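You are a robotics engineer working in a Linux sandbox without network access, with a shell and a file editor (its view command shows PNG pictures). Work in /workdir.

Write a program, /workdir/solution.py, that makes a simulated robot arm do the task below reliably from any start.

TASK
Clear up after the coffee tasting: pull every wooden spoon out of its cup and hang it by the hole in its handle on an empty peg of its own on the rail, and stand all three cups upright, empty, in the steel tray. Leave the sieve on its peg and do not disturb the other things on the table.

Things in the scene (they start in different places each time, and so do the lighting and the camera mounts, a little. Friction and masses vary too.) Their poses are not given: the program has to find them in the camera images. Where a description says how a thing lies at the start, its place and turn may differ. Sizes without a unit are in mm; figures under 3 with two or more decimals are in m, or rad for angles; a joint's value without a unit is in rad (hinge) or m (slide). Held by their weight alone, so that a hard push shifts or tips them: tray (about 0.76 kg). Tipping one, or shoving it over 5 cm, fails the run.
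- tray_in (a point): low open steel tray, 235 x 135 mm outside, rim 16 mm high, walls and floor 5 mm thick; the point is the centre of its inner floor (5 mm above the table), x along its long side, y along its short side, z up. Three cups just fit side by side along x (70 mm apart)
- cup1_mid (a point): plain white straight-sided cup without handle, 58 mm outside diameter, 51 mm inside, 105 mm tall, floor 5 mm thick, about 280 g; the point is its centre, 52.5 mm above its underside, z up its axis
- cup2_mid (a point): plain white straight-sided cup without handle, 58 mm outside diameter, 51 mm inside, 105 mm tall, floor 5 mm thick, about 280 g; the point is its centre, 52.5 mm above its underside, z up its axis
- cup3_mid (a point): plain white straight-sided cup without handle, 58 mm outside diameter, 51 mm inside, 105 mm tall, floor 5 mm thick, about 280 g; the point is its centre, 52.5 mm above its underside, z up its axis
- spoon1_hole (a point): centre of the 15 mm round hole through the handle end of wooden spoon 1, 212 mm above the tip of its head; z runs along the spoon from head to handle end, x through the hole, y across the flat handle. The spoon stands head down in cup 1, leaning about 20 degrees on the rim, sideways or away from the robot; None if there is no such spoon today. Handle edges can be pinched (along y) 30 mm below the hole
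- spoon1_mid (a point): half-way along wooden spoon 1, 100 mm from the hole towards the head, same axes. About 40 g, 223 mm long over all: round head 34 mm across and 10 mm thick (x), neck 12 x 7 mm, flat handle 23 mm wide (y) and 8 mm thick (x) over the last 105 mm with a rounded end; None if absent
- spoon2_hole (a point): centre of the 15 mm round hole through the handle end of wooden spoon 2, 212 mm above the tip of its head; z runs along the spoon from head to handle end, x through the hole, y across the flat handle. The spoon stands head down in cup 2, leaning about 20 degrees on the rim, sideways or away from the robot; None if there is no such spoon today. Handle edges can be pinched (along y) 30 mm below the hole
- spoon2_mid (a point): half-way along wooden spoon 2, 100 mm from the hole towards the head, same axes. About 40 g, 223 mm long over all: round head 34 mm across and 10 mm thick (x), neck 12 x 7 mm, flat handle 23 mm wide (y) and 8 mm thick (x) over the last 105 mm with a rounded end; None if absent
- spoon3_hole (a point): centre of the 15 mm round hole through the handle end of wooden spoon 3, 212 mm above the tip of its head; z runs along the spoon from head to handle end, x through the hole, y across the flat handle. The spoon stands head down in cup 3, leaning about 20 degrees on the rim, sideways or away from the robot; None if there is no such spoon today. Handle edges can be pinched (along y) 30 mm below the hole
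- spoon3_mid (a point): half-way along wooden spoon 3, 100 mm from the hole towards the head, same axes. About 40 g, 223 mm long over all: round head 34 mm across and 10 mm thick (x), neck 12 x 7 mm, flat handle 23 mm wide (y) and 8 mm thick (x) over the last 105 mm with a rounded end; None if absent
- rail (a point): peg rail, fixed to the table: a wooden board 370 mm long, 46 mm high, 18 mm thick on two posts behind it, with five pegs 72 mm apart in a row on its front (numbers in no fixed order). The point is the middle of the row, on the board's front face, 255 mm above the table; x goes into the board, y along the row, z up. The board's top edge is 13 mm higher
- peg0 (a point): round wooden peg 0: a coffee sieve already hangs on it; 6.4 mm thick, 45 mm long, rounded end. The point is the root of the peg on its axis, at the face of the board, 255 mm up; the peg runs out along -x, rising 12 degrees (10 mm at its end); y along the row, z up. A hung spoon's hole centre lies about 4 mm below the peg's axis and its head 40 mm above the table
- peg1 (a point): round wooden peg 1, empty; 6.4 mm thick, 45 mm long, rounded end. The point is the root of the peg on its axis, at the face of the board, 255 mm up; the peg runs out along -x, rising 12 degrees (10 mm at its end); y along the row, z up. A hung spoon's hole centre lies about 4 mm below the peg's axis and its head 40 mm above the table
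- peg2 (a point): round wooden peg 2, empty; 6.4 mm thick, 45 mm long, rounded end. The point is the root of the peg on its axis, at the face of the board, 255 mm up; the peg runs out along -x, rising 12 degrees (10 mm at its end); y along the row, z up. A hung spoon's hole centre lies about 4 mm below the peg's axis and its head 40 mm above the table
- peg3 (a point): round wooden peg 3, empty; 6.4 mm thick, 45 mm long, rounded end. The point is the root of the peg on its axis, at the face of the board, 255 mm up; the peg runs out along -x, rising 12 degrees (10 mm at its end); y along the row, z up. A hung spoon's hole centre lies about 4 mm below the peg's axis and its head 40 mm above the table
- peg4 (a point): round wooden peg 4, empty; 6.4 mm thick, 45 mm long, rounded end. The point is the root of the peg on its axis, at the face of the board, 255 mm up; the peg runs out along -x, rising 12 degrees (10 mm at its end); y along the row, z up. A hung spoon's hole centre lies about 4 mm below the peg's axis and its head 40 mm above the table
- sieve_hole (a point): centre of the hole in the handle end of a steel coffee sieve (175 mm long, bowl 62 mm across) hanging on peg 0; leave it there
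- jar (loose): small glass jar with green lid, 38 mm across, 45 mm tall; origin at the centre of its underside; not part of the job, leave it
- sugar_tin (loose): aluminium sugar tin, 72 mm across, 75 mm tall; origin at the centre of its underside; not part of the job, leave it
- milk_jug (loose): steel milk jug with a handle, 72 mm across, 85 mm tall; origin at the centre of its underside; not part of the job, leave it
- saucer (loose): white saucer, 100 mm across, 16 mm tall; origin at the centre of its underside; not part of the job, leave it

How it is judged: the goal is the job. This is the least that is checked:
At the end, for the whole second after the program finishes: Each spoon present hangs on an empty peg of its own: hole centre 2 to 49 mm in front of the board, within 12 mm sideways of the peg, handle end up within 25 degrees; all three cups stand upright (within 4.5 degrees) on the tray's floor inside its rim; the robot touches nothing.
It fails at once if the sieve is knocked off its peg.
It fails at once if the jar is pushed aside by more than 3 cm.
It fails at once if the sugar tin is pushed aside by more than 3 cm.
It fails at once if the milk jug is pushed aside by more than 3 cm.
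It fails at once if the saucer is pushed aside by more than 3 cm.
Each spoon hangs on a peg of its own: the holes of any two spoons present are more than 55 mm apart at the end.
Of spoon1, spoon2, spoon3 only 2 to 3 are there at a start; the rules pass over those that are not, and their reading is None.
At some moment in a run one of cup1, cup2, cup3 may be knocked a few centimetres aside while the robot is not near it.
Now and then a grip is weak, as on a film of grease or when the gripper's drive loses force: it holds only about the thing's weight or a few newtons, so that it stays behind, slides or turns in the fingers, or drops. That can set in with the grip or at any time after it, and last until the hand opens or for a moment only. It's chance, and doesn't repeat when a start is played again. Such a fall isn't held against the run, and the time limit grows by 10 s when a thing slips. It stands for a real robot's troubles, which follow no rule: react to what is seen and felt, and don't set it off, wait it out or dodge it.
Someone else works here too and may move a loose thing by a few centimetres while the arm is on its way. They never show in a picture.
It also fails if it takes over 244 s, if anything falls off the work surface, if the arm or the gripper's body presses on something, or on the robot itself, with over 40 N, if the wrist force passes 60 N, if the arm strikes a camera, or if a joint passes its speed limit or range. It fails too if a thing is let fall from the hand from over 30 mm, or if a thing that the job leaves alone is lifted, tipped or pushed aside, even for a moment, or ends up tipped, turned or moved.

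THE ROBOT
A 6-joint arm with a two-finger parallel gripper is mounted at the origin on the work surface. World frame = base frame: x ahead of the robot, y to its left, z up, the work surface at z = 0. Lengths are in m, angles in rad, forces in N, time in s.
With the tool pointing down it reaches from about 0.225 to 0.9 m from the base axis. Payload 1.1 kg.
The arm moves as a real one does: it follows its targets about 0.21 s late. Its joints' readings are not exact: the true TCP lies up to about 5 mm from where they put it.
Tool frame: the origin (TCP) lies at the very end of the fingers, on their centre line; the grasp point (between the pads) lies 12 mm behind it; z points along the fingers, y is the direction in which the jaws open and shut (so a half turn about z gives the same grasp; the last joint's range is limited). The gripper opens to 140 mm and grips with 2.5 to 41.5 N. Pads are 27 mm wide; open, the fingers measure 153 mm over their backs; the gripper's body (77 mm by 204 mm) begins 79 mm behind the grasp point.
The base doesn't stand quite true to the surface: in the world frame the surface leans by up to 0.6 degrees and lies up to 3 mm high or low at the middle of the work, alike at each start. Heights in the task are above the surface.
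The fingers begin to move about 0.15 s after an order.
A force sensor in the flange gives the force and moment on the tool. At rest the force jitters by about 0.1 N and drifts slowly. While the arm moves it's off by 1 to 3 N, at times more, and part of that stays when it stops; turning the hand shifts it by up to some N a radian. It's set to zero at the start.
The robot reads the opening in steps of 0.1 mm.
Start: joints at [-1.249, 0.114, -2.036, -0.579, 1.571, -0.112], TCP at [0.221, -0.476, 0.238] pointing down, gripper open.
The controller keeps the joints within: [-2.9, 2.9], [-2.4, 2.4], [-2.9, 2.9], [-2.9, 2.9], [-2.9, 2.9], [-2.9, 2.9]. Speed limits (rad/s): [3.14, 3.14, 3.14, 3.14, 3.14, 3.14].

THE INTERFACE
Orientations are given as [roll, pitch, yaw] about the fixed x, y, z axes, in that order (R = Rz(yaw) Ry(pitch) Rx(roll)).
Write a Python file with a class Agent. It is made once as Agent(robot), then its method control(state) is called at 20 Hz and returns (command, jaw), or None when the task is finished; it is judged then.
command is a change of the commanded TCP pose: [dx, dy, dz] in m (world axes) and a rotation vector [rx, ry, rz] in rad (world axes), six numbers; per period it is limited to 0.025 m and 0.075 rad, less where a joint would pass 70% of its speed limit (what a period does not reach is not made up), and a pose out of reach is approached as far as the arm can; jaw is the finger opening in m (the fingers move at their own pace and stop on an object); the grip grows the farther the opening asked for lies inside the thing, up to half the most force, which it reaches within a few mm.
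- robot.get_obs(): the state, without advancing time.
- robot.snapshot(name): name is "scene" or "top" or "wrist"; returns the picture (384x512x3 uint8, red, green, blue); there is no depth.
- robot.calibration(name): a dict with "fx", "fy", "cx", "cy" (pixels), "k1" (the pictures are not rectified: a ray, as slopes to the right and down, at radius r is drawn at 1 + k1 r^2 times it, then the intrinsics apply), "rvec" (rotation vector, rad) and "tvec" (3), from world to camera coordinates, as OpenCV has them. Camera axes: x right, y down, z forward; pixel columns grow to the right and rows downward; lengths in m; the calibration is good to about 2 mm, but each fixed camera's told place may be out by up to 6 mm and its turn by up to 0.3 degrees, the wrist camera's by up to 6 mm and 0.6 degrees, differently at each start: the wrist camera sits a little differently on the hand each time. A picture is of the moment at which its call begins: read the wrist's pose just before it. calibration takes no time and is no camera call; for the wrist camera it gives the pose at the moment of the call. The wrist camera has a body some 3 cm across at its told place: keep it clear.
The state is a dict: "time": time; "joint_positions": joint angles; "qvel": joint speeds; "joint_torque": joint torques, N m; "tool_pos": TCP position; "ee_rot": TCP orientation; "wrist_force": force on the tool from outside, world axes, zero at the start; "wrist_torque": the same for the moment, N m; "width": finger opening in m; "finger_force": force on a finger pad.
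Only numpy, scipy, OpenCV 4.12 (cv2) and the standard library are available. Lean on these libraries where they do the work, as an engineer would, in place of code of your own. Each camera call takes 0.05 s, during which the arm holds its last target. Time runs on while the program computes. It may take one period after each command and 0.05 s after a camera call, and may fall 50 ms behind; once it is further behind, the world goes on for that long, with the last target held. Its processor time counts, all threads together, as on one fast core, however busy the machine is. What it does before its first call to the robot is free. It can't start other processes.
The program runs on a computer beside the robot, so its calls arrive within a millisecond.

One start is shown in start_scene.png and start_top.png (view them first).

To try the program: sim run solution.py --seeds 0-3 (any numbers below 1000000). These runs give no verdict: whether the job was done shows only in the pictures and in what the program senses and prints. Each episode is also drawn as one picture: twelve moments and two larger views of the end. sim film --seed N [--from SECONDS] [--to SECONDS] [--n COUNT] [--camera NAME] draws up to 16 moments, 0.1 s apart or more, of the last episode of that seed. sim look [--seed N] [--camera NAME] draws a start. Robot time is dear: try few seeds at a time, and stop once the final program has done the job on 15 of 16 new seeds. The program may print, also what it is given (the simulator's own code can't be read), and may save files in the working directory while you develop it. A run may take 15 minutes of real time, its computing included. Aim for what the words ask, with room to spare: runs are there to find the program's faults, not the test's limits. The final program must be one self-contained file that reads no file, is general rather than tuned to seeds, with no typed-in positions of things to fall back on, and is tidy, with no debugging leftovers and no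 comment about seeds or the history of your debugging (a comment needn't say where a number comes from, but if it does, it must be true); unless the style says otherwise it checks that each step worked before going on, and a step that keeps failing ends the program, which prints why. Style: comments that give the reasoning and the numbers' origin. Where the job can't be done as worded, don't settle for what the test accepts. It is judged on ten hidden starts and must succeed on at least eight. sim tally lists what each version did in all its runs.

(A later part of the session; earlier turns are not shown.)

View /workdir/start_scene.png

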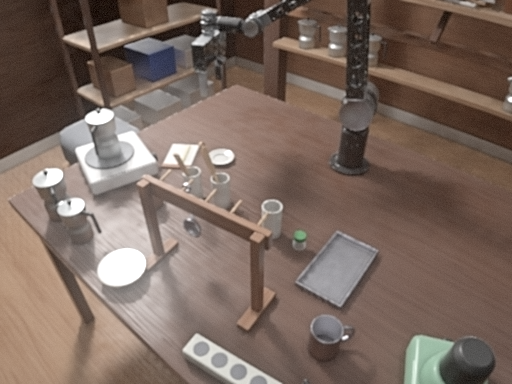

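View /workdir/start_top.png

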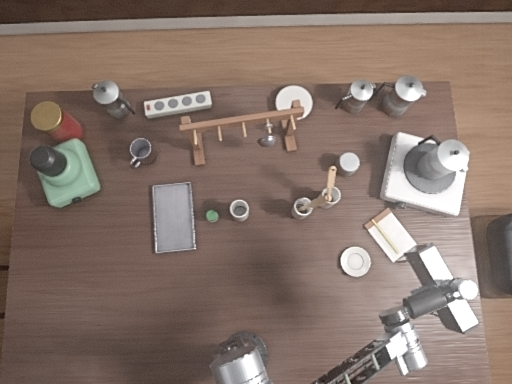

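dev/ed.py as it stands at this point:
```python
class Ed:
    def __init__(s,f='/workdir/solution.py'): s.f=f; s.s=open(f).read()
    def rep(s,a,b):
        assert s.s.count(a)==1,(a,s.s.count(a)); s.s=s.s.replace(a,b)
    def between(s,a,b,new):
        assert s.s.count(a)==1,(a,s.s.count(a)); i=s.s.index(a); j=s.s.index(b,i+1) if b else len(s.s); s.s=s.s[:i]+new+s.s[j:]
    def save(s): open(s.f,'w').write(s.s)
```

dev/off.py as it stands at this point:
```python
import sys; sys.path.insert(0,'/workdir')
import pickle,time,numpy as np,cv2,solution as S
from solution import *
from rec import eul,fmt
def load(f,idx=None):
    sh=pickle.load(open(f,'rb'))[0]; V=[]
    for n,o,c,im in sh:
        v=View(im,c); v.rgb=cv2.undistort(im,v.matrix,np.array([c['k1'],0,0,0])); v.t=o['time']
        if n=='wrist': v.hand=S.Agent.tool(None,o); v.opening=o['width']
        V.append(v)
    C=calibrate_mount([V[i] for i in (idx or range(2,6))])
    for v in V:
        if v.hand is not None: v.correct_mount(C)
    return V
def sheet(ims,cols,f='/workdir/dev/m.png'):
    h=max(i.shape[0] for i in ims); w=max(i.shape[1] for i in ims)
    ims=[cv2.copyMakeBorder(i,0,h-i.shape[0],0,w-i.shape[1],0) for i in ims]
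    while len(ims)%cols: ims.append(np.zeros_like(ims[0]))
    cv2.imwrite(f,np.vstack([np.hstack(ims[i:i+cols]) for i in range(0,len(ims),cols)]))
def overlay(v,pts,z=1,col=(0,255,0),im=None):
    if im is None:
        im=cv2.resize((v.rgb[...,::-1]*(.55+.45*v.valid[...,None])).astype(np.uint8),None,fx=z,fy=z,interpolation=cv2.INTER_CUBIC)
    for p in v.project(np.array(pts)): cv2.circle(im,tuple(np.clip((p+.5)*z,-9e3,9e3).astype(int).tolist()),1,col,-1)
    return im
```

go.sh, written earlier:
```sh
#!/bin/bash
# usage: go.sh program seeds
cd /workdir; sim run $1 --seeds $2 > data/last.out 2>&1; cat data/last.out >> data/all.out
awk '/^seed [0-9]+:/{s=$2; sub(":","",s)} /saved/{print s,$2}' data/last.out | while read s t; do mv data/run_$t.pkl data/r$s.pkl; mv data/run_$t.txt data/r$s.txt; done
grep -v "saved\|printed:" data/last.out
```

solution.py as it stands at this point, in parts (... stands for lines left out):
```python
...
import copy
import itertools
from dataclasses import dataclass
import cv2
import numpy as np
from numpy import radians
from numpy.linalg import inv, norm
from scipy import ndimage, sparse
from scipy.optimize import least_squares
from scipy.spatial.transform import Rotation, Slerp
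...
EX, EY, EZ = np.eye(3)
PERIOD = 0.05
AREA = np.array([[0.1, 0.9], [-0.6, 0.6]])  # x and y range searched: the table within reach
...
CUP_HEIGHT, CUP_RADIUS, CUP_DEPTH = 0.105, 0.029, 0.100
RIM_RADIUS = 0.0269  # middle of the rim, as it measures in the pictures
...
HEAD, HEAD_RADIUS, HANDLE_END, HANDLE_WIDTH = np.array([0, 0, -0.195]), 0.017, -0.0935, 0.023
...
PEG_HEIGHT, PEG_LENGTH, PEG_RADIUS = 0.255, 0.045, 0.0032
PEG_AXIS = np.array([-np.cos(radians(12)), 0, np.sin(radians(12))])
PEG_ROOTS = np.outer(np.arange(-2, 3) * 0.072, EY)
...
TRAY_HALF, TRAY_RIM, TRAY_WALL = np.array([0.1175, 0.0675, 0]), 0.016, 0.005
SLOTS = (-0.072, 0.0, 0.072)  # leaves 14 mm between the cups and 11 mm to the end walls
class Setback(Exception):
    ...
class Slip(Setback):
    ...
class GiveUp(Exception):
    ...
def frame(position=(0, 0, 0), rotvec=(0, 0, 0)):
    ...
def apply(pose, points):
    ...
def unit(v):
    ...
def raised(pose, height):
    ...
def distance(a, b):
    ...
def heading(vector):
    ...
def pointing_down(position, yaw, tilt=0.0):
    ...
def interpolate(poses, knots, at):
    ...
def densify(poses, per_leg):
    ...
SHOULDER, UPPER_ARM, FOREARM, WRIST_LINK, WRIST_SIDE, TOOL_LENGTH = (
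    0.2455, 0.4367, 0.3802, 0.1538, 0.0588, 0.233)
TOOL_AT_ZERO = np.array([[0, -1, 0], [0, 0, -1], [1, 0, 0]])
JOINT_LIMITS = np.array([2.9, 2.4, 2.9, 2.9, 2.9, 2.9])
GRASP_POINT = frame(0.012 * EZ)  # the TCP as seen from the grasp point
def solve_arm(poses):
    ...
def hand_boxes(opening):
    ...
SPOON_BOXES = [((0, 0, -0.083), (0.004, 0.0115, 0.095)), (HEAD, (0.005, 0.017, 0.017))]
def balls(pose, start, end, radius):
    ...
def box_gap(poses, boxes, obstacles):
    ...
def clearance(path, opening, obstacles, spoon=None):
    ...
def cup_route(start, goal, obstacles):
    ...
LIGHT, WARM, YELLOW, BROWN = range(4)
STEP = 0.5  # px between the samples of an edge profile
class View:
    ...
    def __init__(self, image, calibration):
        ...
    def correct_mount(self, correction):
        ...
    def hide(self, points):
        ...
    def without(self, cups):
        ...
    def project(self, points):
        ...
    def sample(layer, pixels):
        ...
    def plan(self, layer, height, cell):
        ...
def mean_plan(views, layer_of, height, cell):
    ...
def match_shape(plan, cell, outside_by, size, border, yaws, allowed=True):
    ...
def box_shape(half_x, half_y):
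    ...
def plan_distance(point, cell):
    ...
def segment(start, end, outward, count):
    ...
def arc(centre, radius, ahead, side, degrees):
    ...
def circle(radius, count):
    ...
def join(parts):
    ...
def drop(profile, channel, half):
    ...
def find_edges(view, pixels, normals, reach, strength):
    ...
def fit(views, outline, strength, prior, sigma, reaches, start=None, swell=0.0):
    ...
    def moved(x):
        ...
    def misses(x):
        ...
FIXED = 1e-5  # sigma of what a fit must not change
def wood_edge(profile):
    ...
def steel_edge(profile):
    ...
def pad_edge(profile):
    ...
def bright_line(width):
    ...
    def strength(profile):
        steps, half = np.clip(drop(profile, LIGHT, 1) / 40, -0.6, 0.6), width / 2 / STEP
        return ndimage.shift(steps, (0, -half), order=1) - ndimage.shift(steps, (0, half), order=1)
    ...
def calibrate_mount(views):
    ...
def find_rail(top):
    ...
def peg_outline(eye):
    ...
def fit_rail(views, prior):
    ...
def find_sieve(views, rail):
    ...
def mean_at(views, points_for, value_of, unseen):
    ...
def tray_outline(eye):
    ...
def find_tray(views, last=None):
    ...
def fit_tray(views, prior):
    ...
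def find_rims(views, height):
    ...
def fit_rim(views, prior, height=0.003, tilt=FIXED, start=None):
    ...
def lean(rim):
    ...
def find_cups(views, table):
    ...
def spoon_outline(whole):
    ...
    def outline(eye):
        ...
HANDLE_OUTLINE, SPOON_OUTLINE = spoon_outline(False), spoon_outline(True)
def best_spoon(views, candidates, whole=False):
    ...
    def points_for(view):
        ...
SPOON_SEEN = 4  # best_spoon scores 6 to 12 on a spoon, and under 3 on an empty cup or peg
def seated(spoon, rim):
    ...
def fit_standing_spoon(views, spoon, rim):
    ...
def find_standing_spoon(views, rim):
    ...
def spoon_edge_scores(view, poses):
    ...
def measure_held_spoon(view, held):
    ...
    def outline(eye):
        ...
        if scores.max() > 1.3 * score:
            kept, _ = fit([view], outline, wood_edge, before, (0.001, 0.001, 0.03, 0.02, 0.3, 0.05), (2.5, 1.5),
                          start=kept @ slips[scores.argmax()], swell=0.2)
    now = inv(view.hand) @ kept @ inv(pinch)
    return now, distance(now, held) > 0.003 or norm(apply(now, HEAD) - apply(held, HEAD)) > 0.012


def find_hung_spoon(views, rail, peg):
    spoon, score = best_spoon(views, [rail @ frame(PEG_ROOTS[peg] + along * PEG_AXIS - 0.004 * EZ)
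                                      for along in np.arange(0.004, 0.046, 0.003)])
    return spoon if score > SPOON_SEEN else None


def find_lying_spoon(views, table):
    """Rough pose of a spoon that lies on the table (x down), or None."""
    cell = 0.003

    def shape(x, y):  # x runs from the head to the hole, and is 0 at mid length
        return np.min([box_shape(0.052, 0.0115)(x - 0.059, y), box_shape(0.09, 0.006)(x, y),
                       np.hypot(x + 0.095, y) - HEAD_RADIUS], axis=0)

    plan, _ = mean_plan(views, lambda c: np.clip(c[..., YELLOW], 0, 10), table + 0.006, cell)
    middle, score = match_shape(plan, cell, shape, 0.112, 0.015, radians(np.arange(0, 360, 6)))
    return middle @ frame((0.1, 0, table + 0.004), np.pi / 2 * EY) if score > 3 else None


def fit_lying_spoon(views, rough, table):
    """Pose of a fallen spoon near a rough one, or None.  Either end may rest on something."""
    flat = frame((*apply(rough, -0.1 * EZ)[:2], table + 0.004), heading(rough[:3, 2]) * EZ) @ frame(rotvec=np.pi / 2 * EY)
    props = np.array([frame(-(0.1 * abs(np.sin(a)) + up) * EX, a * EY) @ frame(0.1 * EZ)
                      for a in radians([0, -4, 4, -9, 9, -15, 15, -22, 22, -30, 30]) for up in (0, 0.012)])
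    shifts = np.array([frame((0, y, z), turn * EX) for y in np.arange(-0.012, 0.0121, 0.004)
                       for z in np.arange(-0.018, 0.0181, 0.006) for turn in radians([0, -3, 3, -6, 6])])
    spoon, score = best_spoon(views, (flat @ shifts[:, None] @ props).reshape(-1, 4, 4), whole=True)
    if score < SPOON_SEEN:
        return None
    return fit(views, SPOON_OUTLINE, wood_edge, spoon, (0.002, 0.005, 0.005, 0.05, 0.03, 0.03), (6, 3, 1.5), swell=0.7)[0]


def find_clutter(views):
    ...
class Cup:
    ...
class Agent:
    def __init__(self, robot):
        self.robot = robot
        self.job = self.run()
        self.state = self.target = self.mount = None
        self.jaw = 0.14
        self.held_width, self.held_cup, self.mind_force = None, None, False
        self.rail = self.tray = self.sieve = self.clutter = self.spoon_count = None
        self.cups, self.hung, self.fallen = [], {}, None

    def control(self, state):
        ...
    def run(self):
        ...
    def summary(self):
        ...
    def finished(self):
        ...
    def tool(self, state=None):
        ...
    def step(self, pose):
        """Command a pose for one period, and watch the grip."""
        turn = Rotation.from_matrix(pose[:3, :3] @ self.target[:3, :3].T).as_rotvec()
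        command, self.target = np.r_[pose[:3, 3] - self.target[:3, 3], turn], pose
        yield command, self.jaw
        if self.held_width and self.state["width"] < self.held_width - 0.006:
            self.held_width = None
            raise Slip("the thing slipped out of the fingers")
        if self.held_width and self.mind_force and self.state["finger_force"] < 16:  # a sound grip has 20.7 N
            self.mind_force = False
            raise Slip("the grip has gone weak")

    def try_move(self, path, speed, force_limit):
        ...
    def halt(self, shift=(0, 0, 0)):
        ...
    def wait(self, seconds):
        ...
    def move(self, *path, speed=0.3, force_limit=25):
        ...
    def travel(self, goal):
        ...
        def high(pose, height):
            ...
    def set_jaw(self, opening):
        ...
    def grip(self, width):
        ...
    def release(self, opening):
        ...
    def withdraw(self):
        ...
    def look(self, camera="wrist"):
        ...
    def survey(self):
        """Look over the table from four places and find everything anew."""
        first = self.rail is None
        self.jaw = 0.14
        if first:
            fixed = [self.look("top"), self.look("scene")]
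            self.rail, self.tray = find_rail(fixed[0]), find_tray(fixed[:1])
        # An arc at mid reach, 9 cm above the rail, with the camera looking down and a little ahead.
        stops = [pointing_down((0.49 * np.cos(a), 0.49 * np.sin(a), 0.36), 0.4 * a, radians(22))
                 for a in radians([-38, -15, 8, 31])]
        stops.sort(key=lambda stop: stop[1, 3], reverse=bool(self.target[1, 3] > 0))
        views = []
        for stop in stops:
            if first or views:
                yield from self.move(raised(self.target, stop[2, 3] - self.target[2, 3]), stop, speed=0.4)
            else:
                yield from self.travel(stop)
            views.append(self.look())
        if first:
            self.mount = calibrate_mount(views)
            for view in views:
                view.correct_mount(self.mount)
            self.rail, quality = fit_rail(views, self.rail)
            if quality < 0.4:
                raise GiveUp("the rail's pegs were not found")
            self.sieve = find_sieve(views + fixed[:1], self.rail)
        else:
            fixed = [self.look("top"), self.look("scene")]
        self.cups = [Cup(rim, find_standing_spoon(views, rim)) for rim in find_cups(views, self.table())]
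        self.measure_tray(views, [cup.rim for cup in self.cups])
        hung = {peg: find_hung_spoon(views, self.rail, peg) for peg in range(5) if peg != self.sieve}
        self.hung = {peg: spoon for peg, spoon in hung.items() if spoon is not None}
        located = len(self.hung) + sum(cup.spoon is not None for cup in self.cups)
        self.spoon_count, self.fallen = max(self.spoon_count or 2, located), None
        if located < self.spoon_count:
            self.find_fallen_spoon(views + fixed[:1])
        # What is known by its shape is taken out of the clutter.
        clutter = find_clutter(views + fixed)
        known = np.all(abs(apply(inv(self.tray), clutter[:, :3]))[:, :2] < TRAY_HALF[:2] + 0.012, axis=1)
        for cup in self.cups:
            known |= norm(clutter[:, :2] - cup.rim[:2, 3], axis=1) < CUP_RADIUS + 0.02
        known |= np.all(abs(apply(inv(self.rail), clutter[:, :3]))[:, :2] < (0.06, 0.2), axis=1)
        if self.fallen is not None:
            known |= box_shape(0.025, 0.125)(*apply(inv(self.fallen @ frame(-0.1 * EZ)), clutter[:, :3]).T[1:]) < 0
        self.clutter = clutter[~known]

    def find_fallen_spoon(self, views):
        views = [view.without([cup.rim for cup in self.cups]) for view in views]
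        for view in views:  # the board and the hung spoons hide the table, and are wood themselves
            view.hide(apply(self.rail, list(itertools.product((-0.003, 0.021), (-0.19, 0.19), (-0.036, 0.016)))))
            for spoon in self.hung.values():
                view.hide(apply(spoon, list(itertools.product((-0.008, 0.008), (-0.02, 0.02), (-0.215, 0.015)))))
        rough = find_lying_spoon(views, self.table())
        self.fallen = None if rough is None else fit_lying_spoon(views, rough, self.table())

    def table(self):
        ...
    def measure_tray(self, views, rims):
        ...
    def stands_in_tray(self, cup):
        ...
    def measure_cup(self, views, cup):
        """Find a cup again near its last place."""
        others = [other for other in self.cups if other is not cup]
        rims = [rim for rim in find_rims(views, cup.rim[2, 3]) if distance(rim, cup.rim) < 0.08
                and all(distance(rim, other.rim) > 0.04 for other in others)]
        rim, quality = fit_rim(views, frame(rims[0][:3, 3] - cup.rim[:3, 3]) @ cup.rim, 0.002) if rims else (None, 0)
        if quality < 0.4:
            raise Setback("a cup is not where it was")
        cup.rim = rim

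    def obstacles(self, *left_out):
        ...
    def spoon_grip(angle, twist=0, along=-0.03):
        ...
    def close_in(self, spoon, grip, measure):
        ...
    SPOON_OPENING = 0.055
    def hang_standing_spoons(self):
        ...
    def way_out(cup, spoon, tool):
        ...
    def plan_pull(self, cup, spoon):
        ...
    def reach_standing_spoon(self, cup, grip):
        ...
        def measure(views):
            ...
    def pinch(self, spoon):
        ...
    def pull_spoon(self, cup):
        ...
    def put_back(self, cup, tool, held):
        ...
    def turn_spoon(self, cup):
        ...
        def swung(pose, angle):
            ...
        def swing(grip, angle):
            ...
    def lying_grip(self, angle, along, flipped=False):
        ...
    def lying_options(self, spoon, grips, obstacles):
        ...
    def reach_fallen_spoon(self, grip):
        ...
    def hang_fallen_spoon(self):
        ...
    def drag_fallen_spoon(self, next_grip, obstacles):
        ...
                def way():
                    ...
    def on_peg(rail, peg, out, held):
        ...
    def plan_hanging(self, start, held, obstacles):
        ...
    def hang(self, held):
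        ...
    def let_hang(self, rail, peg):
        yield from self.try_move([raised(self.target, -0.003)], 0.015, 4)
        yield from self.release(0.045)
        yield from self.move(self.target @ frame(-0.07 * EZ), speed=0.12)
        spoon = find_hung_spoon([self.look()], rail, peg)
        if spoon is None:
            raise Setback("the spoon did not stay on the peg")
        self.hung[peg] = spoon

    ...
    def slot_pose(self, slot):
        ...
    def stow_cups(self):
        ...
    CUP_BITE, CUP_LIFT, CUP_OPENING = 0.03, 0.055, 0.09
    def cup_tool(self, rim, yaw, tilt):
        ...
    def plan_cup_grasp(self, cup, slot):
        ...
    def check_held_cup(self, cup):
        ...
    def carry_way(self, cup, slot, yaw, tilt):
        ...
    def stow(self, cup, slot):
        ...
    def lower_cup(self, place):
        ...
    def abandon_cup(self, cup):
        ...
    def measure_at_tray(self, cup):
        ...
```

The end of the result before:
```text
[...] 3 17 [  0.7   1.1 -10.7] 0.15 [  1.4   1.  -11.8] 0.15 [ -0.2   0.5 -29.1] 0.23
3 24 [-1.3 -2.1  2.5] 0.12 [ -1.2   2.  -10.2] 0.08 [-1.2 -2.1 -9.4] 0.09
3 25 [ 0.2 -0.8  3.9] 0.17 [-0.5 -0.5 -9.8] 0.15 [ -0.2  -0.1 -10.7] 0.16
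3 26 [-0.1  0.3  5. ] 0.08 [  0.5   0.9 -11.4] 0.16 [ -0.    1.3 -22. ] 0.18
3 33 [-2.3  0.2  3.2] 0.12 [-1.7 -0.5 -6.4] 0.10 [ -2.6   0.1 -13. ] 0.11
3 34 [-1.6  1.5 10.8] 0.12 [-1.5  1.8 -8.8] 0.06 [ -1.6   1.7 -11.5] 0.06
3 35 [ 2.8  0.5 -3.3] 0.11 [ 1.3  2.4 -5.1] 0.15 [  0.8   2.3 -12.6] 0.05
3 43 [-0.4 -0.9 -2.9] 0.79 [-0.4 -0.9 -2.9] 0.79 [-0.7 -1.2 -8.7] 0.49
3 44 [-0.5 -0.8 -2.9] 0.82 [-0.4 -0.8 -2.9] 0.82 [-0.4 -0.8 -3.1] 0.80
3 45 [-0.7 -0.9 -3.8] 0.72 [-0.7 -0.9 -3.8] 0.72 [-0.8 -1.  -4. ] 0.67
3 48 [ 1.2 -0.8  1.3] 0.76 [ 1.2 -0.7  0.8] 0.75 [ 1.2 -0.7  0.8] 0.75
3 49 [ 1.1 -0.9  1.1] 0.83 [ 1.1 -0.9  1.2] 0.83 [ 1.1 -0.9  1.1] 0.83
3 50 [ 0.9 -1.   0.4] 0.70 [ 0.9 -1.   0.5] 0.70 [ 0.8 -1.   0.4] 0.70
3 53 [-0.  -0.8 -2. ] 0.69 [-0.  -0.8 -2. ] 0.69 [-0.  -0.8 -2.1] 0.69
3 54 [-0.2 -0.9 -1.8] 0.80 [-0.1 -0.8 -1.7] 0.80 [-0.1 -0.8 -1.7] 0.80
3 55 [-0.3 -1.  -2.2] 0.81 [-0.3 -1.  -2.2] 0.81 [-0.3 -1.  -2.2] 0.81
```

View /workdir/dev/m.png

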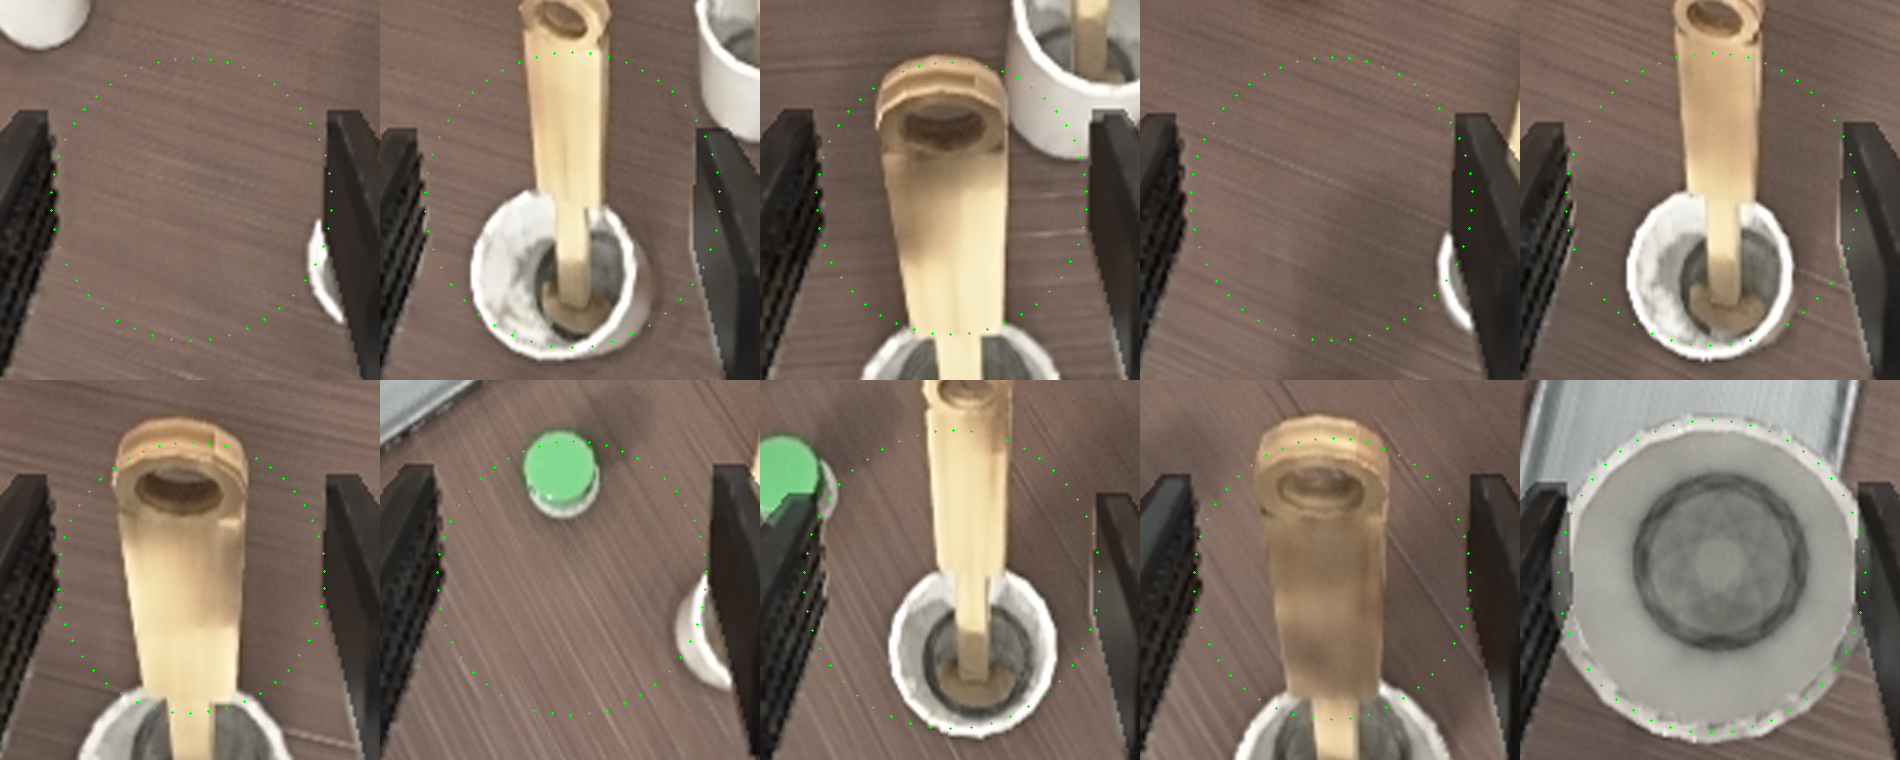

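```bash
cd /workdir/dev; python3 - <<'E'
from ed import Ed
e=Ed(); rep=e.rep
rep("drop(profile, LIGHT, 1) / 40, -0.6, 0.6)","drop(profile, LIGHT, 1) / 30, -0.6, 0.6)")
rep('''        if quality < 0.4:
            raise Slip("the cup is not''','''        if quality < 0.35:
            raise Slip("the cup is not''')
rep("def find_hung_spoon(views, rail, peg):","def find_hung_spoon(views, rail, peg, whole=True):")
rep("for along in np.arange(0.004, 0.046, 0.003)])","for along in np.arange(0.004, 0.046, 0.003)], whole)")
rep("find_hung_spoon([self.look()], rail, peg)","find_hung_spoon([self.look()], rail, peg, whole=False)  # the head may still swing")
rep('''def find_lying_spoon(views, table):
    """Rough pose of a spoon that lies on the table (x down), or None."""''','''def find_lying_spoon(views, table, near):
    """Rough pose (x down) of what looks most like a lying spoon within 30 cm of a point."""''')
rep('''    middle, score = match_shape(plan, cell, shape, 0.112, 0.015, radians(np.arange(0, 360, 6)))
    return middle @ frame((0.1, 0, table + 0.004), np.pi / 2 * EY) if score > 3 else None''','''    middle, _ = match_shape(plan, cell, shape, 0.112, 0.015, radians(np.arange(0, 360, 6)), plan_distance(near, cell) < 0.3)
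    return middle @ frame((0.1, 0, table + 0.004), np.pi / 2 * EY)''')
rep('''    if score < SPOON_SEEN:
        return None
    return fit(views, SPOON_OUTLINE, wood_edge, spoon, (0.002, 0.005, 0.005, 0.05, 0.03, 0.03), (6, 3, 1.5), swell=0.7)[0]''','''    spoon, quality = fit(views, SPOON_OUTLINE, wood_edge, spoon, (0.002, 0.005, 0.005, 0.05, 0.03, 0.03), (6, 3, 1.5), swell=0.7)
    return spoon if score > SPOON_SEEN and quality > 0.45 else None''')
rep('''        rough = find_lying_spoon(views, self.table())
        self.fallen = None if rough is None else fit_lying_spoon(views, rough, self.table())''','''        self.fallen = fit_lying_spoon(views, find_lying_spoon(views, self.table(), self.last_spoon_place), self.table())''')
rep("        if located < self.spoon_count:","        if located < self.spoon_count and self.last_spoon_place is not None:")
rep("self.sieve = self.clutter = self.spoon_count = None","self.sieve = self.clutter = self.spoon_count = self.last_spoon_place = None")
rep('''        if self.held_width and self.state["width"] <''','''        if self.held_width and self.held_width < CUP_RADIUS * 1.5:
            self.last_spoon_place = pose[:3, 3]
        if self.held_width and self.state["width"] <''')
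e.save()
E
cat > sim_plan.py <<'E'
from off import *
import collections
rng=np.random.default_rng(int(sys.argv[1])); C=collections.Counter(); T=collections.defaultdict(list)
def timed(n,f):
    t=time.time(); r=f(); T[n].append(time.time()-t); return r
class Stop(Exception): pass
class A(S.Agent):
    def reach_standing_spoon(s,c,g): s.note=g; raise Stop; yield
    def reach_fallen_spoon(s,g): s.note=g; raise Stop; yield
    def drag_fallen_spoon(s,*a): s.drag=True; return (yield from super().drag_fallen_spoon(*a))
def world():
    a=A(None); U=rng.uniform
    a.rail=frame((U(.625,.68),U(-.08,.05),.253),radians(U(-9,9))*EZ); a.tray=frame((U(.41,.55),U(.25,.31),0),radians(U(-8,9))*EZ); a.sieve=rng.integers(5)
    a.clutter=np.concatenate([balls(frame(p),.03*EZ,h*EZ,r) for p,h,r in (((U(.58,.64),U(-.37,-.3),0),.06,.04),((U(.68,.74),U(.33,.4),0),.07,.045),((U(.4,.48),U(.09,.16),0),.035,.02),((.55,-.62,0),.2,.11))])
    while len(a.cups)<3:
        p=np.array([U(.39,.535),U(-.39,.06),.103]); q=apply(inv(a.rail),p)
        if all(norm(p-c.rim[:3,3])>.105 for c in a.cups) and q[0]<-.115 and np.min(norm(a.clutter[:,:2]-p[:2],axis=1)-a.clutter[:,3])>.05:
            a.cups.append(Cup(frame(p),frame(p,radians(U(-80,80))*EZ)@frame((.0215,0,0),radians(22)*EY)@frame(.106*EZ)))
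    return a
for it in range(25):
    a=world()
    for n in range(3):
        plans=timed('pull',lambda:[(*a.plan_pull(c,c.spoon),c) for c in a.cups if c.spoon is not None])
        room,grip,cup=max(plans,key=lambda p:(p[0]>.008,apply(inv(a.rail),p[2].spoon[:3,3])[0]))
        if room<.008:
            try: timed('turn',lambda:list(a.turn_spoon(cup)))
            except Stop: C['turn ok']+=1
            except Setback: C['turn FAIL']+=1; print('turn fail',apply(inv(a.rail),cup.rim[:3,3]),np.degrees(heading(cup.spoon[:3,2])))
            cup.spoon=None; continue
        C['pull']+=1; t=a.way_out(cup,cup.spoon,cup.spoon@grip)[-1]; cup.spoon=None
        r,peg,way=timed('hang',lambda:a.plan_hanging(t,inv(grip),a.obstacles())); C['hang',('<0' if r<0 else '<8' if r<.008 else 'ok'),'high' if way[-2][2,3]>.38 else 'low']+=1
        if n==2 : break
        a.hung[peg]=a.rail@frame(PEG_ROOTS[peg]+.024*PEG_AXIS)
    for kind in ('open','rail'):
        while True:
            if kind=='open': mid=np.array([rng.uniform(.35,.6),rng.uniform(-.35,.15),.002]); h=rng.uniform(-np.pi,np.pi)
            else: mid=apply(a.rail,PEG_ROOTS[rng.integers(5)]+(rng.uniform(-.02,.03),0,-.251)); h=rng.uniform(-.4,.4)
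            f=frame(mid,h*EZ)@frame(.1*EX,np.pi/2*EY)
            if box_gap(f[None],SPOON_BOXES,a.obstacles())>0: break
        keep=a.cups
        for stage in ('cups out','cups in tray'):
            a.fallen=f; a.drag=False; t=time.time()
            try: list(a.hang_fallen_spoon()); res='none'
            except Stop: res='drag' if a.drag else 'direct'
            T['fallen '+res].append(time.time()-t)
            if res!='none' or stage!='cups out': C[kind,stage,res]+=1; break
            a.cups=[Cup(a.slot_pose(x)) for x in SLOTS]
        a.cups=keep; a.fallen=None
    for x,cup in zip(SLOTS,sorted(a.cups,key=lambda c:distance(c.rim,a.tray))):
        try: tilt,y0,y1=timed('cupgrasp',lambda:a.plan_cup_grasp(cup,x))
        except Setback: C['cup FAIL']+=1; continue
        t=a.cup_tool(cup.rim,y0,tilt); a.held_cup=inv(t)@cup.rim; a.target=raised(t,.055)
        w=timed('carry',lambda:a.carry_way(cup,x,y1,tilt)); r=clearance(w,.058,a.obstacles(cup)); C['carry','%.2f'%(w[0][2,3]),r>.012,r>.003]+=1; cup.rim=a.slot_pose(x)
for k,v in sorted(C.items(),key=str): print(k,v)
print({k:'%.2f/%.2f'%(np.mean(v),max(v)) for k,v in T.items()})
E
python3 sim_plan.py 0 > p0 2>&1 & python3 sim_plan.py 1 > p1 2>&1; wait; cat p0 p1
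```

```text
turn fail [-0.1  0.  -0.2] -77.64699120554091
pull 74
turn FAIL 1
('carry', '0.13', np.True_, np.True_) 70
('carry', '0.20', np.True_, np.True_) 4
('carry', '0.27', np.True_, np.True_) 1
('hang', 'ok', 'high') 4
('hang', 'ok', 'low') 70
('open', 'cups in tray', 'direct') 3
('open', 'cups in tray', 'drag') 8
('open', 'cups in tray', 'none') 3
('open', 'cups out', 'direct') 4
('open', 'cups out', 'drag') 7
('rail', 'cups in tray', 'drag') 18
('rail', 'cups in tray', 'none') 5
('rail', 'cups out', 'drag') 2
{'pull': '0.02/0.08', 'hang': '0.03/0.04', 'fallen none': '0.53/4.34', 'fallen drag': '0.15/0.72', 'cupgrasp': '0.02/0.06', 'carry': '0.10/0.58', 'fallen direct': '0.02/0.03'}
turn fail [-0.1 -0.  -0.2] -76.38116337807958
turn fail [-0.1 -0.  -0.2] 69.33724566272579
pull 73
turn FAIL 2
('carry', '0.13', np.True_, np.True_) 68
('carry', '0.20', np.True_, np.True_) 7
('hang', '<8', 'low') 1
('hang', 'ok', 'high') 7
('hang', 'ok', 'low') 65
('open', 'cups in tray', 'direct') 3
('open', 'cups in tray', 'drag') 4
('open', 'cups in tray', 'none') 8
('open', 'cups out', 'direct') 2
('open', 'cups out', 'drag') 8
('rail', 'cups in tray', 'drag') 21
('rail', 'cups in tray', 'none') 3
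('rail', 'cups out', 'drag') 1
{'pull': '0.02/0.08', 'hang': '0.03/0.04', 'fallen none': '1.11/4.39', 'fallen drag': '0.15/0.46', 'cupgrasp': '0.02/0.04', 'carry': '0.16/0.45', 'fallen direct': '0.02/0.03'}
```

```bash
cd /workdir && wc -l solution.py && sed -n 1,480p solution.py
```

```bash
cd /workdir && sed -n 480,900p solution.py
```

```bash
cd /workdir && sed -n 900,1400p solution.py; cat dev/go.sh dev/rec.py dev/ed.py dev/sim_plan.py; sim tally
```

```text
1371 solution.py
"""Hang the wooden spoons on the peg rail, then stand the cups in the tray.

Things are found by colour in plan views and then measured by fitting their known outlines to
edges in the wrist pictures.  Whatever must be exact (hole against peg, cup against tray) is
measured last in one and the same picture, so the errors of arm and camera mount cancel.

Poses are 4 x 4 matrices.  Lengths are in m, angles in rad; sizes of things are those of the task.
"""
import copy
import itertools
from dataclasses import dataclass

import cv2
import numpy as np
from numpy import radians
from numpy.linalg import inv, norm
from scipy import ndimage, sparse
from scipy.optimize import least_squares
from scipy.spatial.transform import Rotation, Slerp

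cv2.setNumThreads(1)  # the time of all threads counts, so more of them gain nothing

EX, EY, EZ = np.eye(3)
PERIOD = 0.05
AREA = np.array([[0.1, 0.9], [-0.6, 0.6]])  # x and y range searched: the table within reach

# Cup frame: centre of the rim, z up.
CUP_HEIGHT, CUP_RADIUS, CUP_DEPTH = 0.105, 0.029, 0.100
RIM_RADIUS = 0.0269  # middle of the rim, as it measures in the pictures
# Spoon frame: centre of the hole, axes as in the task.
HEAD, HEAD_RADIUS, HANDLE_END, HANDLE_WIDTH = np.array([0, 0, -0.195]), 0.017, -0.0935, 0.023
# Rail frame as in the task.
PEG_HEIGHT, PEG_LENGTH, PEG_RADIUS = 0.255, 0.045, 0.0032
PEG_AXIS = np.array([-np.cos(radians(12)), 0, np.sin(radians(12))])
PEG_ROOTS = np.outer(np.arange(-2, 3) * 0.072, EY)
# Tray frame: centre of its underside, x along the long side.
TRAY_HALF, TRAY_RIM, TRAY_WALL = np.array([0.1175, 0.0675, 0]), 0.016, 0.005
SLOTS = (-0.072, 0.0, 0.072)  # leaves 14 mm between the cups and 11 mm to the end walls


class Setback(Exception):
    """A step did not work; it may be tried again after a new look at the table."""


class Slip(Setback):
    """The grip has gone weak, or the thing has moved in the fingers or left them."""


class GiveUp(Exception):
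    """The job cannot go on."""


# ---------------------------------------------------------------------------------- geometry

def frame(position=(0, 0, 0), rotvec=(0, 0, 0)):
    pose = np.eye(4)
    pose[:3, :3] = cv2.Rodrigues(np.array(rotvec, float))[0]
    pose[:3, 3] = position
    return pose


def apply(pose, points):
    """Points through one pose, or (n, 3) points through each of a stack of poses."""
    place = pose[:3, 3] if pose.ndim == 2 else pose[:, None, :3, 3]
    return np.asarray(points) @ pose[..., :3, :3].swapaxes(-1, -2) + place


def unit(v):
    return v / (norm(v, axis=-1, keepdims=True) + 1e-12)


def raised(pose, height):
    return frame(height * EZ) @ pose


def distance(a, b):
    return norm(a[:3, 3] - b[:3, 3])


def heading(vector):
    return np.arctan2(vector[1], vector[0])


def pointing_down(position, yaw, tilt=0.0):
    """Tool pose with the camera's side towards yaw and the fingers tilted that way."""
    return frame(position, yaw * EZ) @ frame(rotvec=-tilt * EY) @ frame(rotvec=np.pi * EX)


def interpolate(poses, knots, at):
    poses = np.asarray(poses)
    result = np.tile(np.eye(4), (len(at), 1, 1))
    result[:, :3, :3] = Slerp(knots, Rotation.from_matrix(poses[:, :3, :3]))(at).as_matrix()
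    result[:, :3, 3] = np.transpose([np.interp(at, knots, poses[:, i, 3]) for i in range(3)])
    return result


def densify(poses, per_leg):
    legs = len(poses) - 1
    return interpolate(poses, np.arange(legs + 1), np.linspace(0, legs, legs * per_leg + 1))


# ----------------------------------------------------------------------- the arm and its room

# Link lengths, fitted to the joint angles and tool poses that the arm reports.
SHOULDER, UPPER_ARM, FOREARM, WRIST_LINK, WRIST_SIDE, TOOL_LENGTH = (
    0.2455, 0.4367, 0.3802, 0.1538, 0.0588, 0.233)
TOOL_AT_ZERO = np.array([[0, -1, 0], [0, 0, -1], [1, 0, 0]])
JOINT_LIMITS = np.array([2.9, 2.4, 2.9, 2.9, 2.9, 2.9])
GRASP_POINT = frame(0.012 * EZ)  # the TCP as seen from the grasp point


def solve_arm(poses):
    """Joint angles for tool poses, whether they are usable, and balls around the wrist joints."""
    wrist = poses[:, :3, 3] - TOOL_LENGTH * poses[:, :3, 2]
    radial = np.sqrt(np.maximum(wrist[:, 0] ** 2 + wrist[:, 1] ** 2 - WRIST_SIDE ** 2, 0))
    q1 = heading(wrist.T) - np.arctan2(WRIST_SIDE, radial)
    base = Rotation.from_rotvec(np.outer(q1, EZ))
    pitch, q5, roll = (base.inv() * Rotation.from_matrix(poses[:, :3, :3] @ TOOL_AT_ZERO.T)).as_euler("YZY").T
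    x, z = radial - WRIST_LINK * np.sin(pitch), wrist[:, 2] - WRIST_LINK * np.cos(pitch) - SHOULDER
    span = np.hypot(x, z)
    bend = np.arccos(np.clip((span ** 2 - UPPER_ARM ** 2 - FOREARM ** 2) / (2 * UPPER_ARM * FOREARM), -1, 1))
    q2 = np.arctan2(x, z) - np.arctan2(FOREARM * np.sin(bend), UPPER_ARM + FOREARM * np.cos(bend))
    joints = np.c_[q1, q2, -bend, pitch - q2 - bend, q5, -roll]
    # Usable: off the limits and the wrist's singularity, not stretched, not folded onto the shoulder.
    usable = (np.all(abs(joints) < JOINT_LIMITS - 0.06, axis=1) & (np.sin(q5) > 0.3)
              & (x > 0.13) & (span > 0.15) & (span < 0.8) & (z + SHOULDER > 0.08))
    housing = [base.apply(np.c_[x, np.full_like(x, y), z + SHOULDER]) for y in (-0.04, 0.01, WRIST_SIDE)]
    return joints, usable, np.concatenate(housing + [(housing[-1] + wrist) / 2, wrist])


def hand_boxes(opening):
    """(centre, half size) in the tool frame: fingers, body, flange, camera."""
    finger = opening / 2 + 0.005
    return [((0, finger, -0.045), (0.0135, 0.005, 0.045)), ((0, -finger, -0.045), (0.0135, 0.005, 0.045)),
            ((0, 0, -0.13), (0.0385, 0.102, 0.039)), ((0, 0, -0.2), (0.04, 0.04, 0.04)),
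            ((0.076, 0, -0.172), (0.02, 0.02, 0.02))]


SPOON_BOXES = [((0, 0, -0.083), (0.004, 0.0115, 0.095)), (HEAD, (0.005, 0.017, 0.017))]


def balls(pose, start, end, radius):
    """A rod as a row of balls (x, y, z, radius)."""
    count = 2 + int(norm(np.subtract(end, start)) / max(radius, 0.012))
    return np.c_[apply(pose, np.linspace(start, end, count)), np.full(count, radius)]


def box_gap(poses, boxes, obstacles):
    """Least distance between boxes that move with the poses and the obstacle balls."""
    local = (obstacles[:, :3] - poses[:, None, :3, 3]) @ poses[:, :3, :3]
    near = norm(local, axis=2) < 0.3
    local, radii = local[near], obstacles[near.nonzero()[1], 3]
    return min(np.min(norm(np.maximum(abs(local - centre) - half, 0), axis=1) - radii, initial=1)
               for centre, half in boxes)


def clearance(path, opening, obstacles, spoon=None):
    """Least room that hand, wrist and a held spoon have along a path; -1 if the arm can't follow it."""
    poses = densify(path, 6)
    joints, usable, wrist = solve_arm(poses)
    if not usable[1:].all() or abs(np.diff(joints, axis=0)).max() > 2:
        return -1.0
    gaps = [box_gap(poses, hand_boxes(opening), obstacles),
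            np.min(norm(wrist[:, None] - obstacles[:, :3], axis=2) - obstacles[:, 3]) - 0.045]
    if spoon is not None:
        gaps.append(box_gap(poses @ spoon, SPOON_BOXES, obstacles))
    return min(gaps)


def cup_route(start, goal, obstacles):
    """Corners (x, y) of a short, roomy way for a cup, and the least room it has there."""
    cell = 0.01
    grid = np.stack(np.meshgrid(*(np.arange(*limits, cell) for limits in AREA), indexing="ij"), -1)
    points = grid.reshape(-1, 2)
    room = np.min(norm(points[:, None] - obstacles[:, :2], axis=2) - obstacles[:, 3], axis=1) - CUP_RADIUS
    # Dear within 6 cm of a thing, since things get moved by a few cm, and where the arm is cramped.
    cost = (1 + 8 * np.clip(1 - room / 0.06, 0, 1) ** 2 + 300 * (room < 0.004)
            + 200 * np.maximum(0.38 - norm(points, axis=1), 0))
    index = np.arange(len(points)).reshape(grid.shape[:2])
    a, b = (np.concatenate([part.ravel() for part in parts]) for parts in zip(
        (index[1:], index[:-1]), (index[:, 1:], index[:, :-1]),
        (index[1:, 1:], index[:-1, :-1]), (index[1:, :-1], index[:-1, 1:])))
    graph = sparse.csr_array(((cost[a] + cost[b]) * norm(points[a] - points[b], axis=1), (a, b)), (len(points),) * 2)
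    first, last = (norm(points - end, axis=1).argmin() for end in (start, goal))
    following = sparse.csgraph.dijkstra(graph, False, last, return_predecessors=True)[1]
    chain = [first]
    while chain[-1] != last:
        chain.append(following[chain[-1]])
    inner = chain[2:-2]
    corners = cv2.approxPolyDP(np.float32([start, *points[inner], goal]), 0.007, False)[:, 0]
    return np.vstack([start, corners[1:-1], goal]), room[inner].min(initial=1)


# ---------------------------------------------------------------------------------- pictures

LIGHT, WARM, YELLOW, BROWN = range(4)
STEP = 0.5  # px between the samples of an edge profile


class View:
    """A rectified picture with its camera pose.

    Channels: LIGHT and WARM are L and b of Lab.  YELLOW is b - 1.3 a, which is about 0 on table
    and steel and 8 to 25 on spoons and pegs.  BROWN is colour per brightness as a share of the
    table's: 1 on the table, also in shadow, and 0 on anything grey.
    """

    def __init__(self, image, calibration):
        c = calibration
        self.matrix = np.array([[c["fx"], 0, c["cx"]], [0, c["fy"], c["cy"]], [0, 0, 1]])
        maps = cv2.initUndistortRectifyMap(self.matrix, np.array([c["k1"], 0, 0, 0]), None, self.matrix,
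                                           image.shape[1::-1], cv2.CV_32FC1)
        image = cv2.remap(image, *maps, cv2.INTER_CUBIC, borderMode=cv2.BORDER_REPLICATE)
        light, red, warm = cv2.split(cv2.cvtColor(image.astype(np.float32) / 255, cv2.COLOR_RGB2Lab))
        middle = np.s_[100:300:4, ::4]  # mostly table in every camera
        yellow = warm - 1.3 * red
        brown = (red + warm) / (cv2.GaussianBlur(light, (0, 0), 1.5) + 16)
        self.channels = cv2.merge([light, warm, yellow - np.median(yellow[middle]), brown / np.median(brown[middle])])
        self.pose = inv(frame(c["tvec"], c["rvec"]))
        self.valid = np.zeros(light.shape, np.float32)
        self.valid[3:-3, 3:-3] = 1
        self.hand = self.opening = None

    def correct_mount(self, correction):
        """Move a wrist view's camera to its true place on the hand and blank out the hand."""
        self.pose = self.hand @ correction @ inv(self.hand) @ self.pose
        # The gripper's body fills the picture below this point of the tool frame.
        self.valid[int(self.project(apply(self.hand, [0.045, 0, -0.137]))[1]):] = 0
        for side in (-1, 1):
            self.hide(apply(self.hand, [(x, side * (self.opening / 2 + y), z) for x in (-0.012, 0.014)
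                                        for z, back in ((0, 0.007), (-0.11, 0.016)) for y in (0.001, back)]))

    def hide(self, points):
        cv2.fillConvexPoly(self.valid, cv2.convexHull(self.project(points).round().astype(np.int32)), 0)

    def without(self, cups):
        """The same view with these cups blanked out."""
        view = copy.copy(self)
        view.valid = self.valid.copy()
        ring = circle(CUP_RADIUS + 0.004, 12)[0]
        for cup in cups:
            view.hide(apply(cup, np.r_[ring, ring - CUP_HEIGHT * EZ]))
        return view

    def project(self, points):
        p = (points - self.pose[:3, 3]) @ self.pose[:3, :3] @ self.matrix.T
        return p[..., :2] / np.maximum(p[..., 2:], 1e-3)

    @staticmethod
    def sample(layer, pixels):
        values = cv2.remap(layer, pixels.reshape(-1, pixels.shape[-2], 2).astype(np.float32), None, cv2.INTER_LINEAR)
        return values.reshape(pixels.shape[:-1] + layer.shape[2:])

    def plan(self, layer, height, cell):
        """A layer as it falls on a level plane over AREA; rows run along x, columns along y."""
        grid = np.array([[0, cell, AREA[0, 0]], [cell, 0, AREA[1, 0]], [0, 0, height], [0, 0, 1]])
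        rows, columns = np.round(np.ptp(AREA, axis=1) / cell).astype(int)
        return cv2.warpPerspective(layer, self.matrix @ inv(self.pose)[:3] @ grid, (columns, rows),
                                   flags=cv2.INTER_LINEAR | cv2.WARP_INVERSE_MAP)


def mean_plan(views, layer_of, height, cell):
    """Plan view averaged over the views that see each cell, and how many do."""
    seen = sum(view.plan(view.valid, height, cell) for view in views)
    total = sum(view.plan(layer_of(view.channels) * view.valid, height, cell) for view in views)
    return total / np.maximum(seen, 1), seen


def match_shape(plan, cell, outside_by, size, border, yaws, allowed=True):
    """Pose and score of the flat shape that stands out most from a border around it.

    outside_by(x, y) is the distance from the shape, negative inside; size bounds its extent.
    """
    n = int((size + border) / cell) + 1
    x, y = np.mgrid[-n:n + 1, -n:n + 1] * cell
    best = (-np.inf,)
    for yaw in yaws:
        gap = outside_by(np.cos(yaw) * x + np.sin(yaw) * y, np.cos(yaw) * y - np.sin(yaw) * x)
        inner, outer = gap < 0, (gap >= 0) & (gap < border)
        score = cv2.filter2D(plan, -1, np.float32(inner / inner.sum() - outer / outer.sum())) * allowed
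        best = max(best, (score.max(), yaw, *np.unravel_index(score.argmax(), score.shape)))
    return frame((*(AREA[:, 0] + cell * np.array(best[2:])), 0), best[1] * EZ), best[0]


def box_shape(half_x, half_y):
    return lambda x, y: np.maximum(abs(x) - half_x, abs(y) - half_y)


def plan_distance(point, cell):
    x, y = (np.arange(round((high - low) / cell)) * cell + low for low, high in AREA)
    return np.hypot(x[:, None] - point[0], y - point[1])


# ---------------------------------------------------------------------------- outline fitting
# An outline is three arrays: points, directions along it, and directions out of the thing.

def segment(start, end, outward, count):
    return np.array([np.linspace(start, end, count), np.tile(unit(np.subtract(end, start)), (count, 1)),
                     np.tile(outward, (count, 1))])


def arc(centre, radius, ahead, side, degrees):
    angles = radians(degrees)[:, None]
    outward = np.cos(angles) * ahead + np.sin(angles) * side
    return np.array([centre + radius * outward, np.cos(angles) * side - np.sin(angles) * ahead, outward])


def circle(radius, count):
    return arc(0, radius, EX, EY, np.arange(count) * 360 / count)


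def join(parts):
    return np.concatenate(list(parts), axis=1)


def drop(profile, channel, half):
    """How much a channel falls going outwards over +-half px, at each place of the profiles."""
    shift = round(half / STEP)
    return np.roll(profile[..., channel], shift, axis=1) - np.roll(profile[..., channel], -shift, axis=1)


def find_edges(view, pixels, normals, reach, strength):
    """The strongest edge within reach px across each outline point, and its weight (0 to 1)."""
    offsets = np.arange(-reach - 5, reach + 5 + STEP, STEP)  # 5 px extra for the filters
    lines = pixels[:, None] + offsets[:, None] * normals[:, None]
    along = normals[:, None, ::-1] * (1, -1)
    profile = sum(view.sample(view.channels, lines + k * along) for k in (-1, 0, 1)) / 3
    score, offsets = np.maximum(strength(profile), 0)[:, 9:-9], offsets[9:-9]
    best = 1 + np.argmax((score * np.exp(-0.5 * (offsets / reach) ** 2))[:, 1:-1], axis=1)
    before, peak, after = (score[np.arange(len(pixels)), best + k] for k in (-1, 0, 1))
    vertex = np.clip(0.5 * (after - before) / np.maximum(2 * peak - before - after, 1e-6), -1, 1)
    return pixels + (offsets[best] + STEP * vertex)[:, None] * normals, np.minimum(peak, 1)


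def fit(views, outline, strength, prior, sigma, reaches, start=None, swell=0.0):
    """Fit a pose to edges; returns it and the share of the visible outline that lies on edges.

    outline(eye) is the outline seen from a point of the thing's own frame.  sigma is how far the
    pose may stray from the prior, along and about its axes.  The outline may swell by about
    swell px in each view: bright things look wider, and that must not pass for nearness.
    """
    def moved(x):
        return prior @ frame(x[:3] * sigma[:3], x[3:6] * sigma[3:])

    def misses(x):
        pose = moved(x)
        return np.concatenate([np.sum((view.project(apply(pose, points)) - found) * normals, axis=1) + swell * extra
                               for view, (points, normals, found), extra in zip(views, matches, x[6:])])

    x = np.zeros(6 + len(views))
    if start is not None:
        offset = inv(prior) @ start
        x[:6] = np.r_[offset[:3, 3], Rotation.from_matrix(offset[:3, :3]).as_rotvec()] / sigma
    for reach in reaches:
        pose, matches, weights, visible = moved(x), [], [], []
        for view in views:
            points, along, outward = outline(apply(inv(pose), view.pose[:3, 3]))
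            pixels, onward, beyond = (view.project(apply(pose, points + 1e-4 * d)) for d in (0, along, outward))
            normals = unit(onward - pixels)[:, ::-1] * (1, -1)
            normals *= np.sign(np.sum(normals * (beyond - pixels), axis=1))[:, None]
            found, weight = find_edges(view, pixels, normals, reach, strength)
            matches.append((points, normals, found))
            visible.append(view.sample(view.valid, pixels))
            weights.append(weight * visible[-1])
        weights, soft = np.concatenate(weights), max(0.4, reach / 5)
        # arcsinh lets wrong edges lose their pull, which the prior (x itself) must not.  The step is
        # solved for, not x, because the solver scales its first move by the size of its start.
        x += least_squares(lambda step: np.r_[np.sqrt(weights) * soft * np.arcsinh(misses(x + step) / soft), x + step],
                           np.zeros(len(x)), method="lm", x_scale=1.0, xtol=1e-2, ftol=1e-3).x
    return moved(x), np.sum(weights * (abs(misses(x)) < 1.2)) / max(np.concatenate(visible).sum(), len(points) / 3)


FIXED = 1e-5  # sigma of what a fit must not change


def wood_edge(profile):
    # Colour is blurred over some px, so it only picks the edge; brightness then places it.
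    return np.clip(drop(profile, YELLOW, 2) / 5, 0, 1) * (0.5 + abs(drop(profile, LIGHT, 1)) / 10)


def steel_edge(profile):
    return np.clip(-drop(profile, BROWN, 2) / 0.35, 0, 1.5) * np.minimum(0.5 + abs(drop(profile, LIGHT, 1)) / 15, 1)


def pad_edge(profile):
    return -drop(profile, LIGHT, 1) / 8 - np.clip(drop(profile, WARM, 2), -4, 4) / 8


def bright_line(width):
    """Strength of a bright line about this many px wide: a step up and, that far on, a step down."""
    def strength(profile):
        steps, half = np.clip(drop(profile, LIGHT, 1) / 30, -0.6, 0.6), width / 2 / STEP
        return ndimage.shift(steps, (0, -half), order=1) - ndimage.shift(steps, (0, half), order=1)
    return strength


# --------------------------------------------------------------------------------- the things

def calibrate_mount(views):
    """Correction (tool frame) of the wrist camera's told pose, from where it sees the open pads."""
    y = views[0].opening / 2
    # Tip and far side of each pad's face, as measured in wrist pictures.
    outline = join(part for s in (-y, y) for part in (
        segment((0.009, s, -0.001), (-0.010, s, -0.001), EZ, 14),
        segment((-0.012, s, -0.004), (-0.012, s, -0.055), -EX, 20)))
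    on_hand = [copy.copy(view) for view in views]
    for view in on_hand:
        view.pose = inv(view.hand) @ view.pose
    # Over several views the background evens out while the dark, grey pads stay.
    mean = np.mean([np.minimum(v.channels[..., LIGHT], 50) + 1.5 * v.channels[..., WARM] for v in views], axis=0)
    shifts = np.array(list(itertools.product(np.arange(-0.008, 0.0081, 0.001), repeat=3)))
    across = outline[2] * (0.0015, 0, 0.003)  # about 2 px either way
    outer, inner = (View.sample(mean, on_hand[0].project(outline[0] + shifts[:, None] + d)) for d in (across, -across))
    shift = shifts[np.clip(outer - inner, -8, 8).mean(axis=1).argmax()]
    lens = frame(on_hand[0].pose[:3, 3])
    outline[0] -= lens[:3, 3]
    pose, quality = fit(on_hand, lambda eye: outline, pad_edge, lens, [0.003] * 3 + [0.002] * 3, (3, 1.5),
                        start=frame(shift) @ lens)
    if quality < 0.5:
        raise GiveUp("the wrist camera does not show the finger pads")
    return lens @ inv(pose)


def find_rail(top):
    """Rough pose of the rail: its board is the only long orange bar, and it faces the robot."""
    cell = 0.005
    plan, _ = mean_plan([top], lambda c: np.clip(c[..., WARM], 8, 30), PEG_HEIGHT + 0.013, cell)
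    board, _ = match_shape(plan, cell, box_shape(0.010, 0.185), 0.186, 0.025, radians(np.arange(-44, 45, 2)))
    return board @ frame((-0.009, 0, PEG_HEIGHT))


def peg_outline(eye):
    parts = []
    for root in PEG_ROOTS:
        end = root + PEG_LENGTH * PEG_AXIS  # the round tip comes on top of that
        sight = unit(eye - end)
        side = unit(np.cross(PEG_AXIS, sight))
        parts.append(arc(end, PEG_RADIUS, np.cross(sight, side), side, np.arange(-50, 51, 25)))
        for out in (side, -side):
            parts.append(segment(root + 0.014 * PEG_AXIS + PEG_RADIUS * out, end + PEG_RADIUS * out, out, 7))
    return join(parts)


def fit_rail(views, prior):
    return fit(views, peg_outline, wood_edge, prior, (0.01, 0.01, 0.004, 0.005, 0.003, 0.02), (10, 5, 2.5, 1.5), swell=0.5)


def find_sieve(views, rail):
    """Index of the peg under which every view shows steel, where the sieve's bowl would be."""
    bowl = np.array([(0, y, -0.135 + z) for y in (-0.015, 0, 0.015) for z in (-0.015, 0, 0.015)])
    points = apply(rail, bowl + PEG_ROOTS[:, None, None] - np.outer(np.arange(0.004, 0.04, 0.004), EX)[:, None])
    brown = mean_at(views, lambda view: points, lambda c: np.clip(c[..., BROWN], 0, 1), 1)
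    return int(brown.mean(axis=2).min(axis=1).argmin())


def mean_at(views, points_for, value_of, unseen):
    """A value of the channels at points of the world, averaged over the views that see them."""
    total, count = 0.01 * unseen, 0.01
    for view in views:
        pixels = view.project(points_for(view))
        seen = view.sample(view.valid, pixels)
        total, count = total + seen * value_of(view.sample(view.channels, pixels)), count + seen
    return total / count


def tray_outline(eye):
    parts = []
    for out, along in ((EX, EY), (-EX, EY), (EY, EX), (-EY, EX)):
        middle = out * TRAY_HALF
        middle = middle + (0 if out @ (eye - middle) > 0 else TRAY_RIM) * EZ  # a wall in view ends at the table
        parts.append(segment(middle - 0.92 * along * TRAY_HALF, middle + 0.92 * along * TRAY_HALF, out, 16))
    return join(parts)


def find_tray(views, last=None):
    """Rough pose of the tray: a grey rectangle with table around it, near its last place if known."""
    cell = 0.005
    plan, _ = mean_plan(views, lambda c: np.clip(2 - 4 * c[..., BROWN], -1, 1), TRAY_RIM, cell)
    yaws, allowed = radians(np.arange(-90, 90, 4)), True
    if last is not None:
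```

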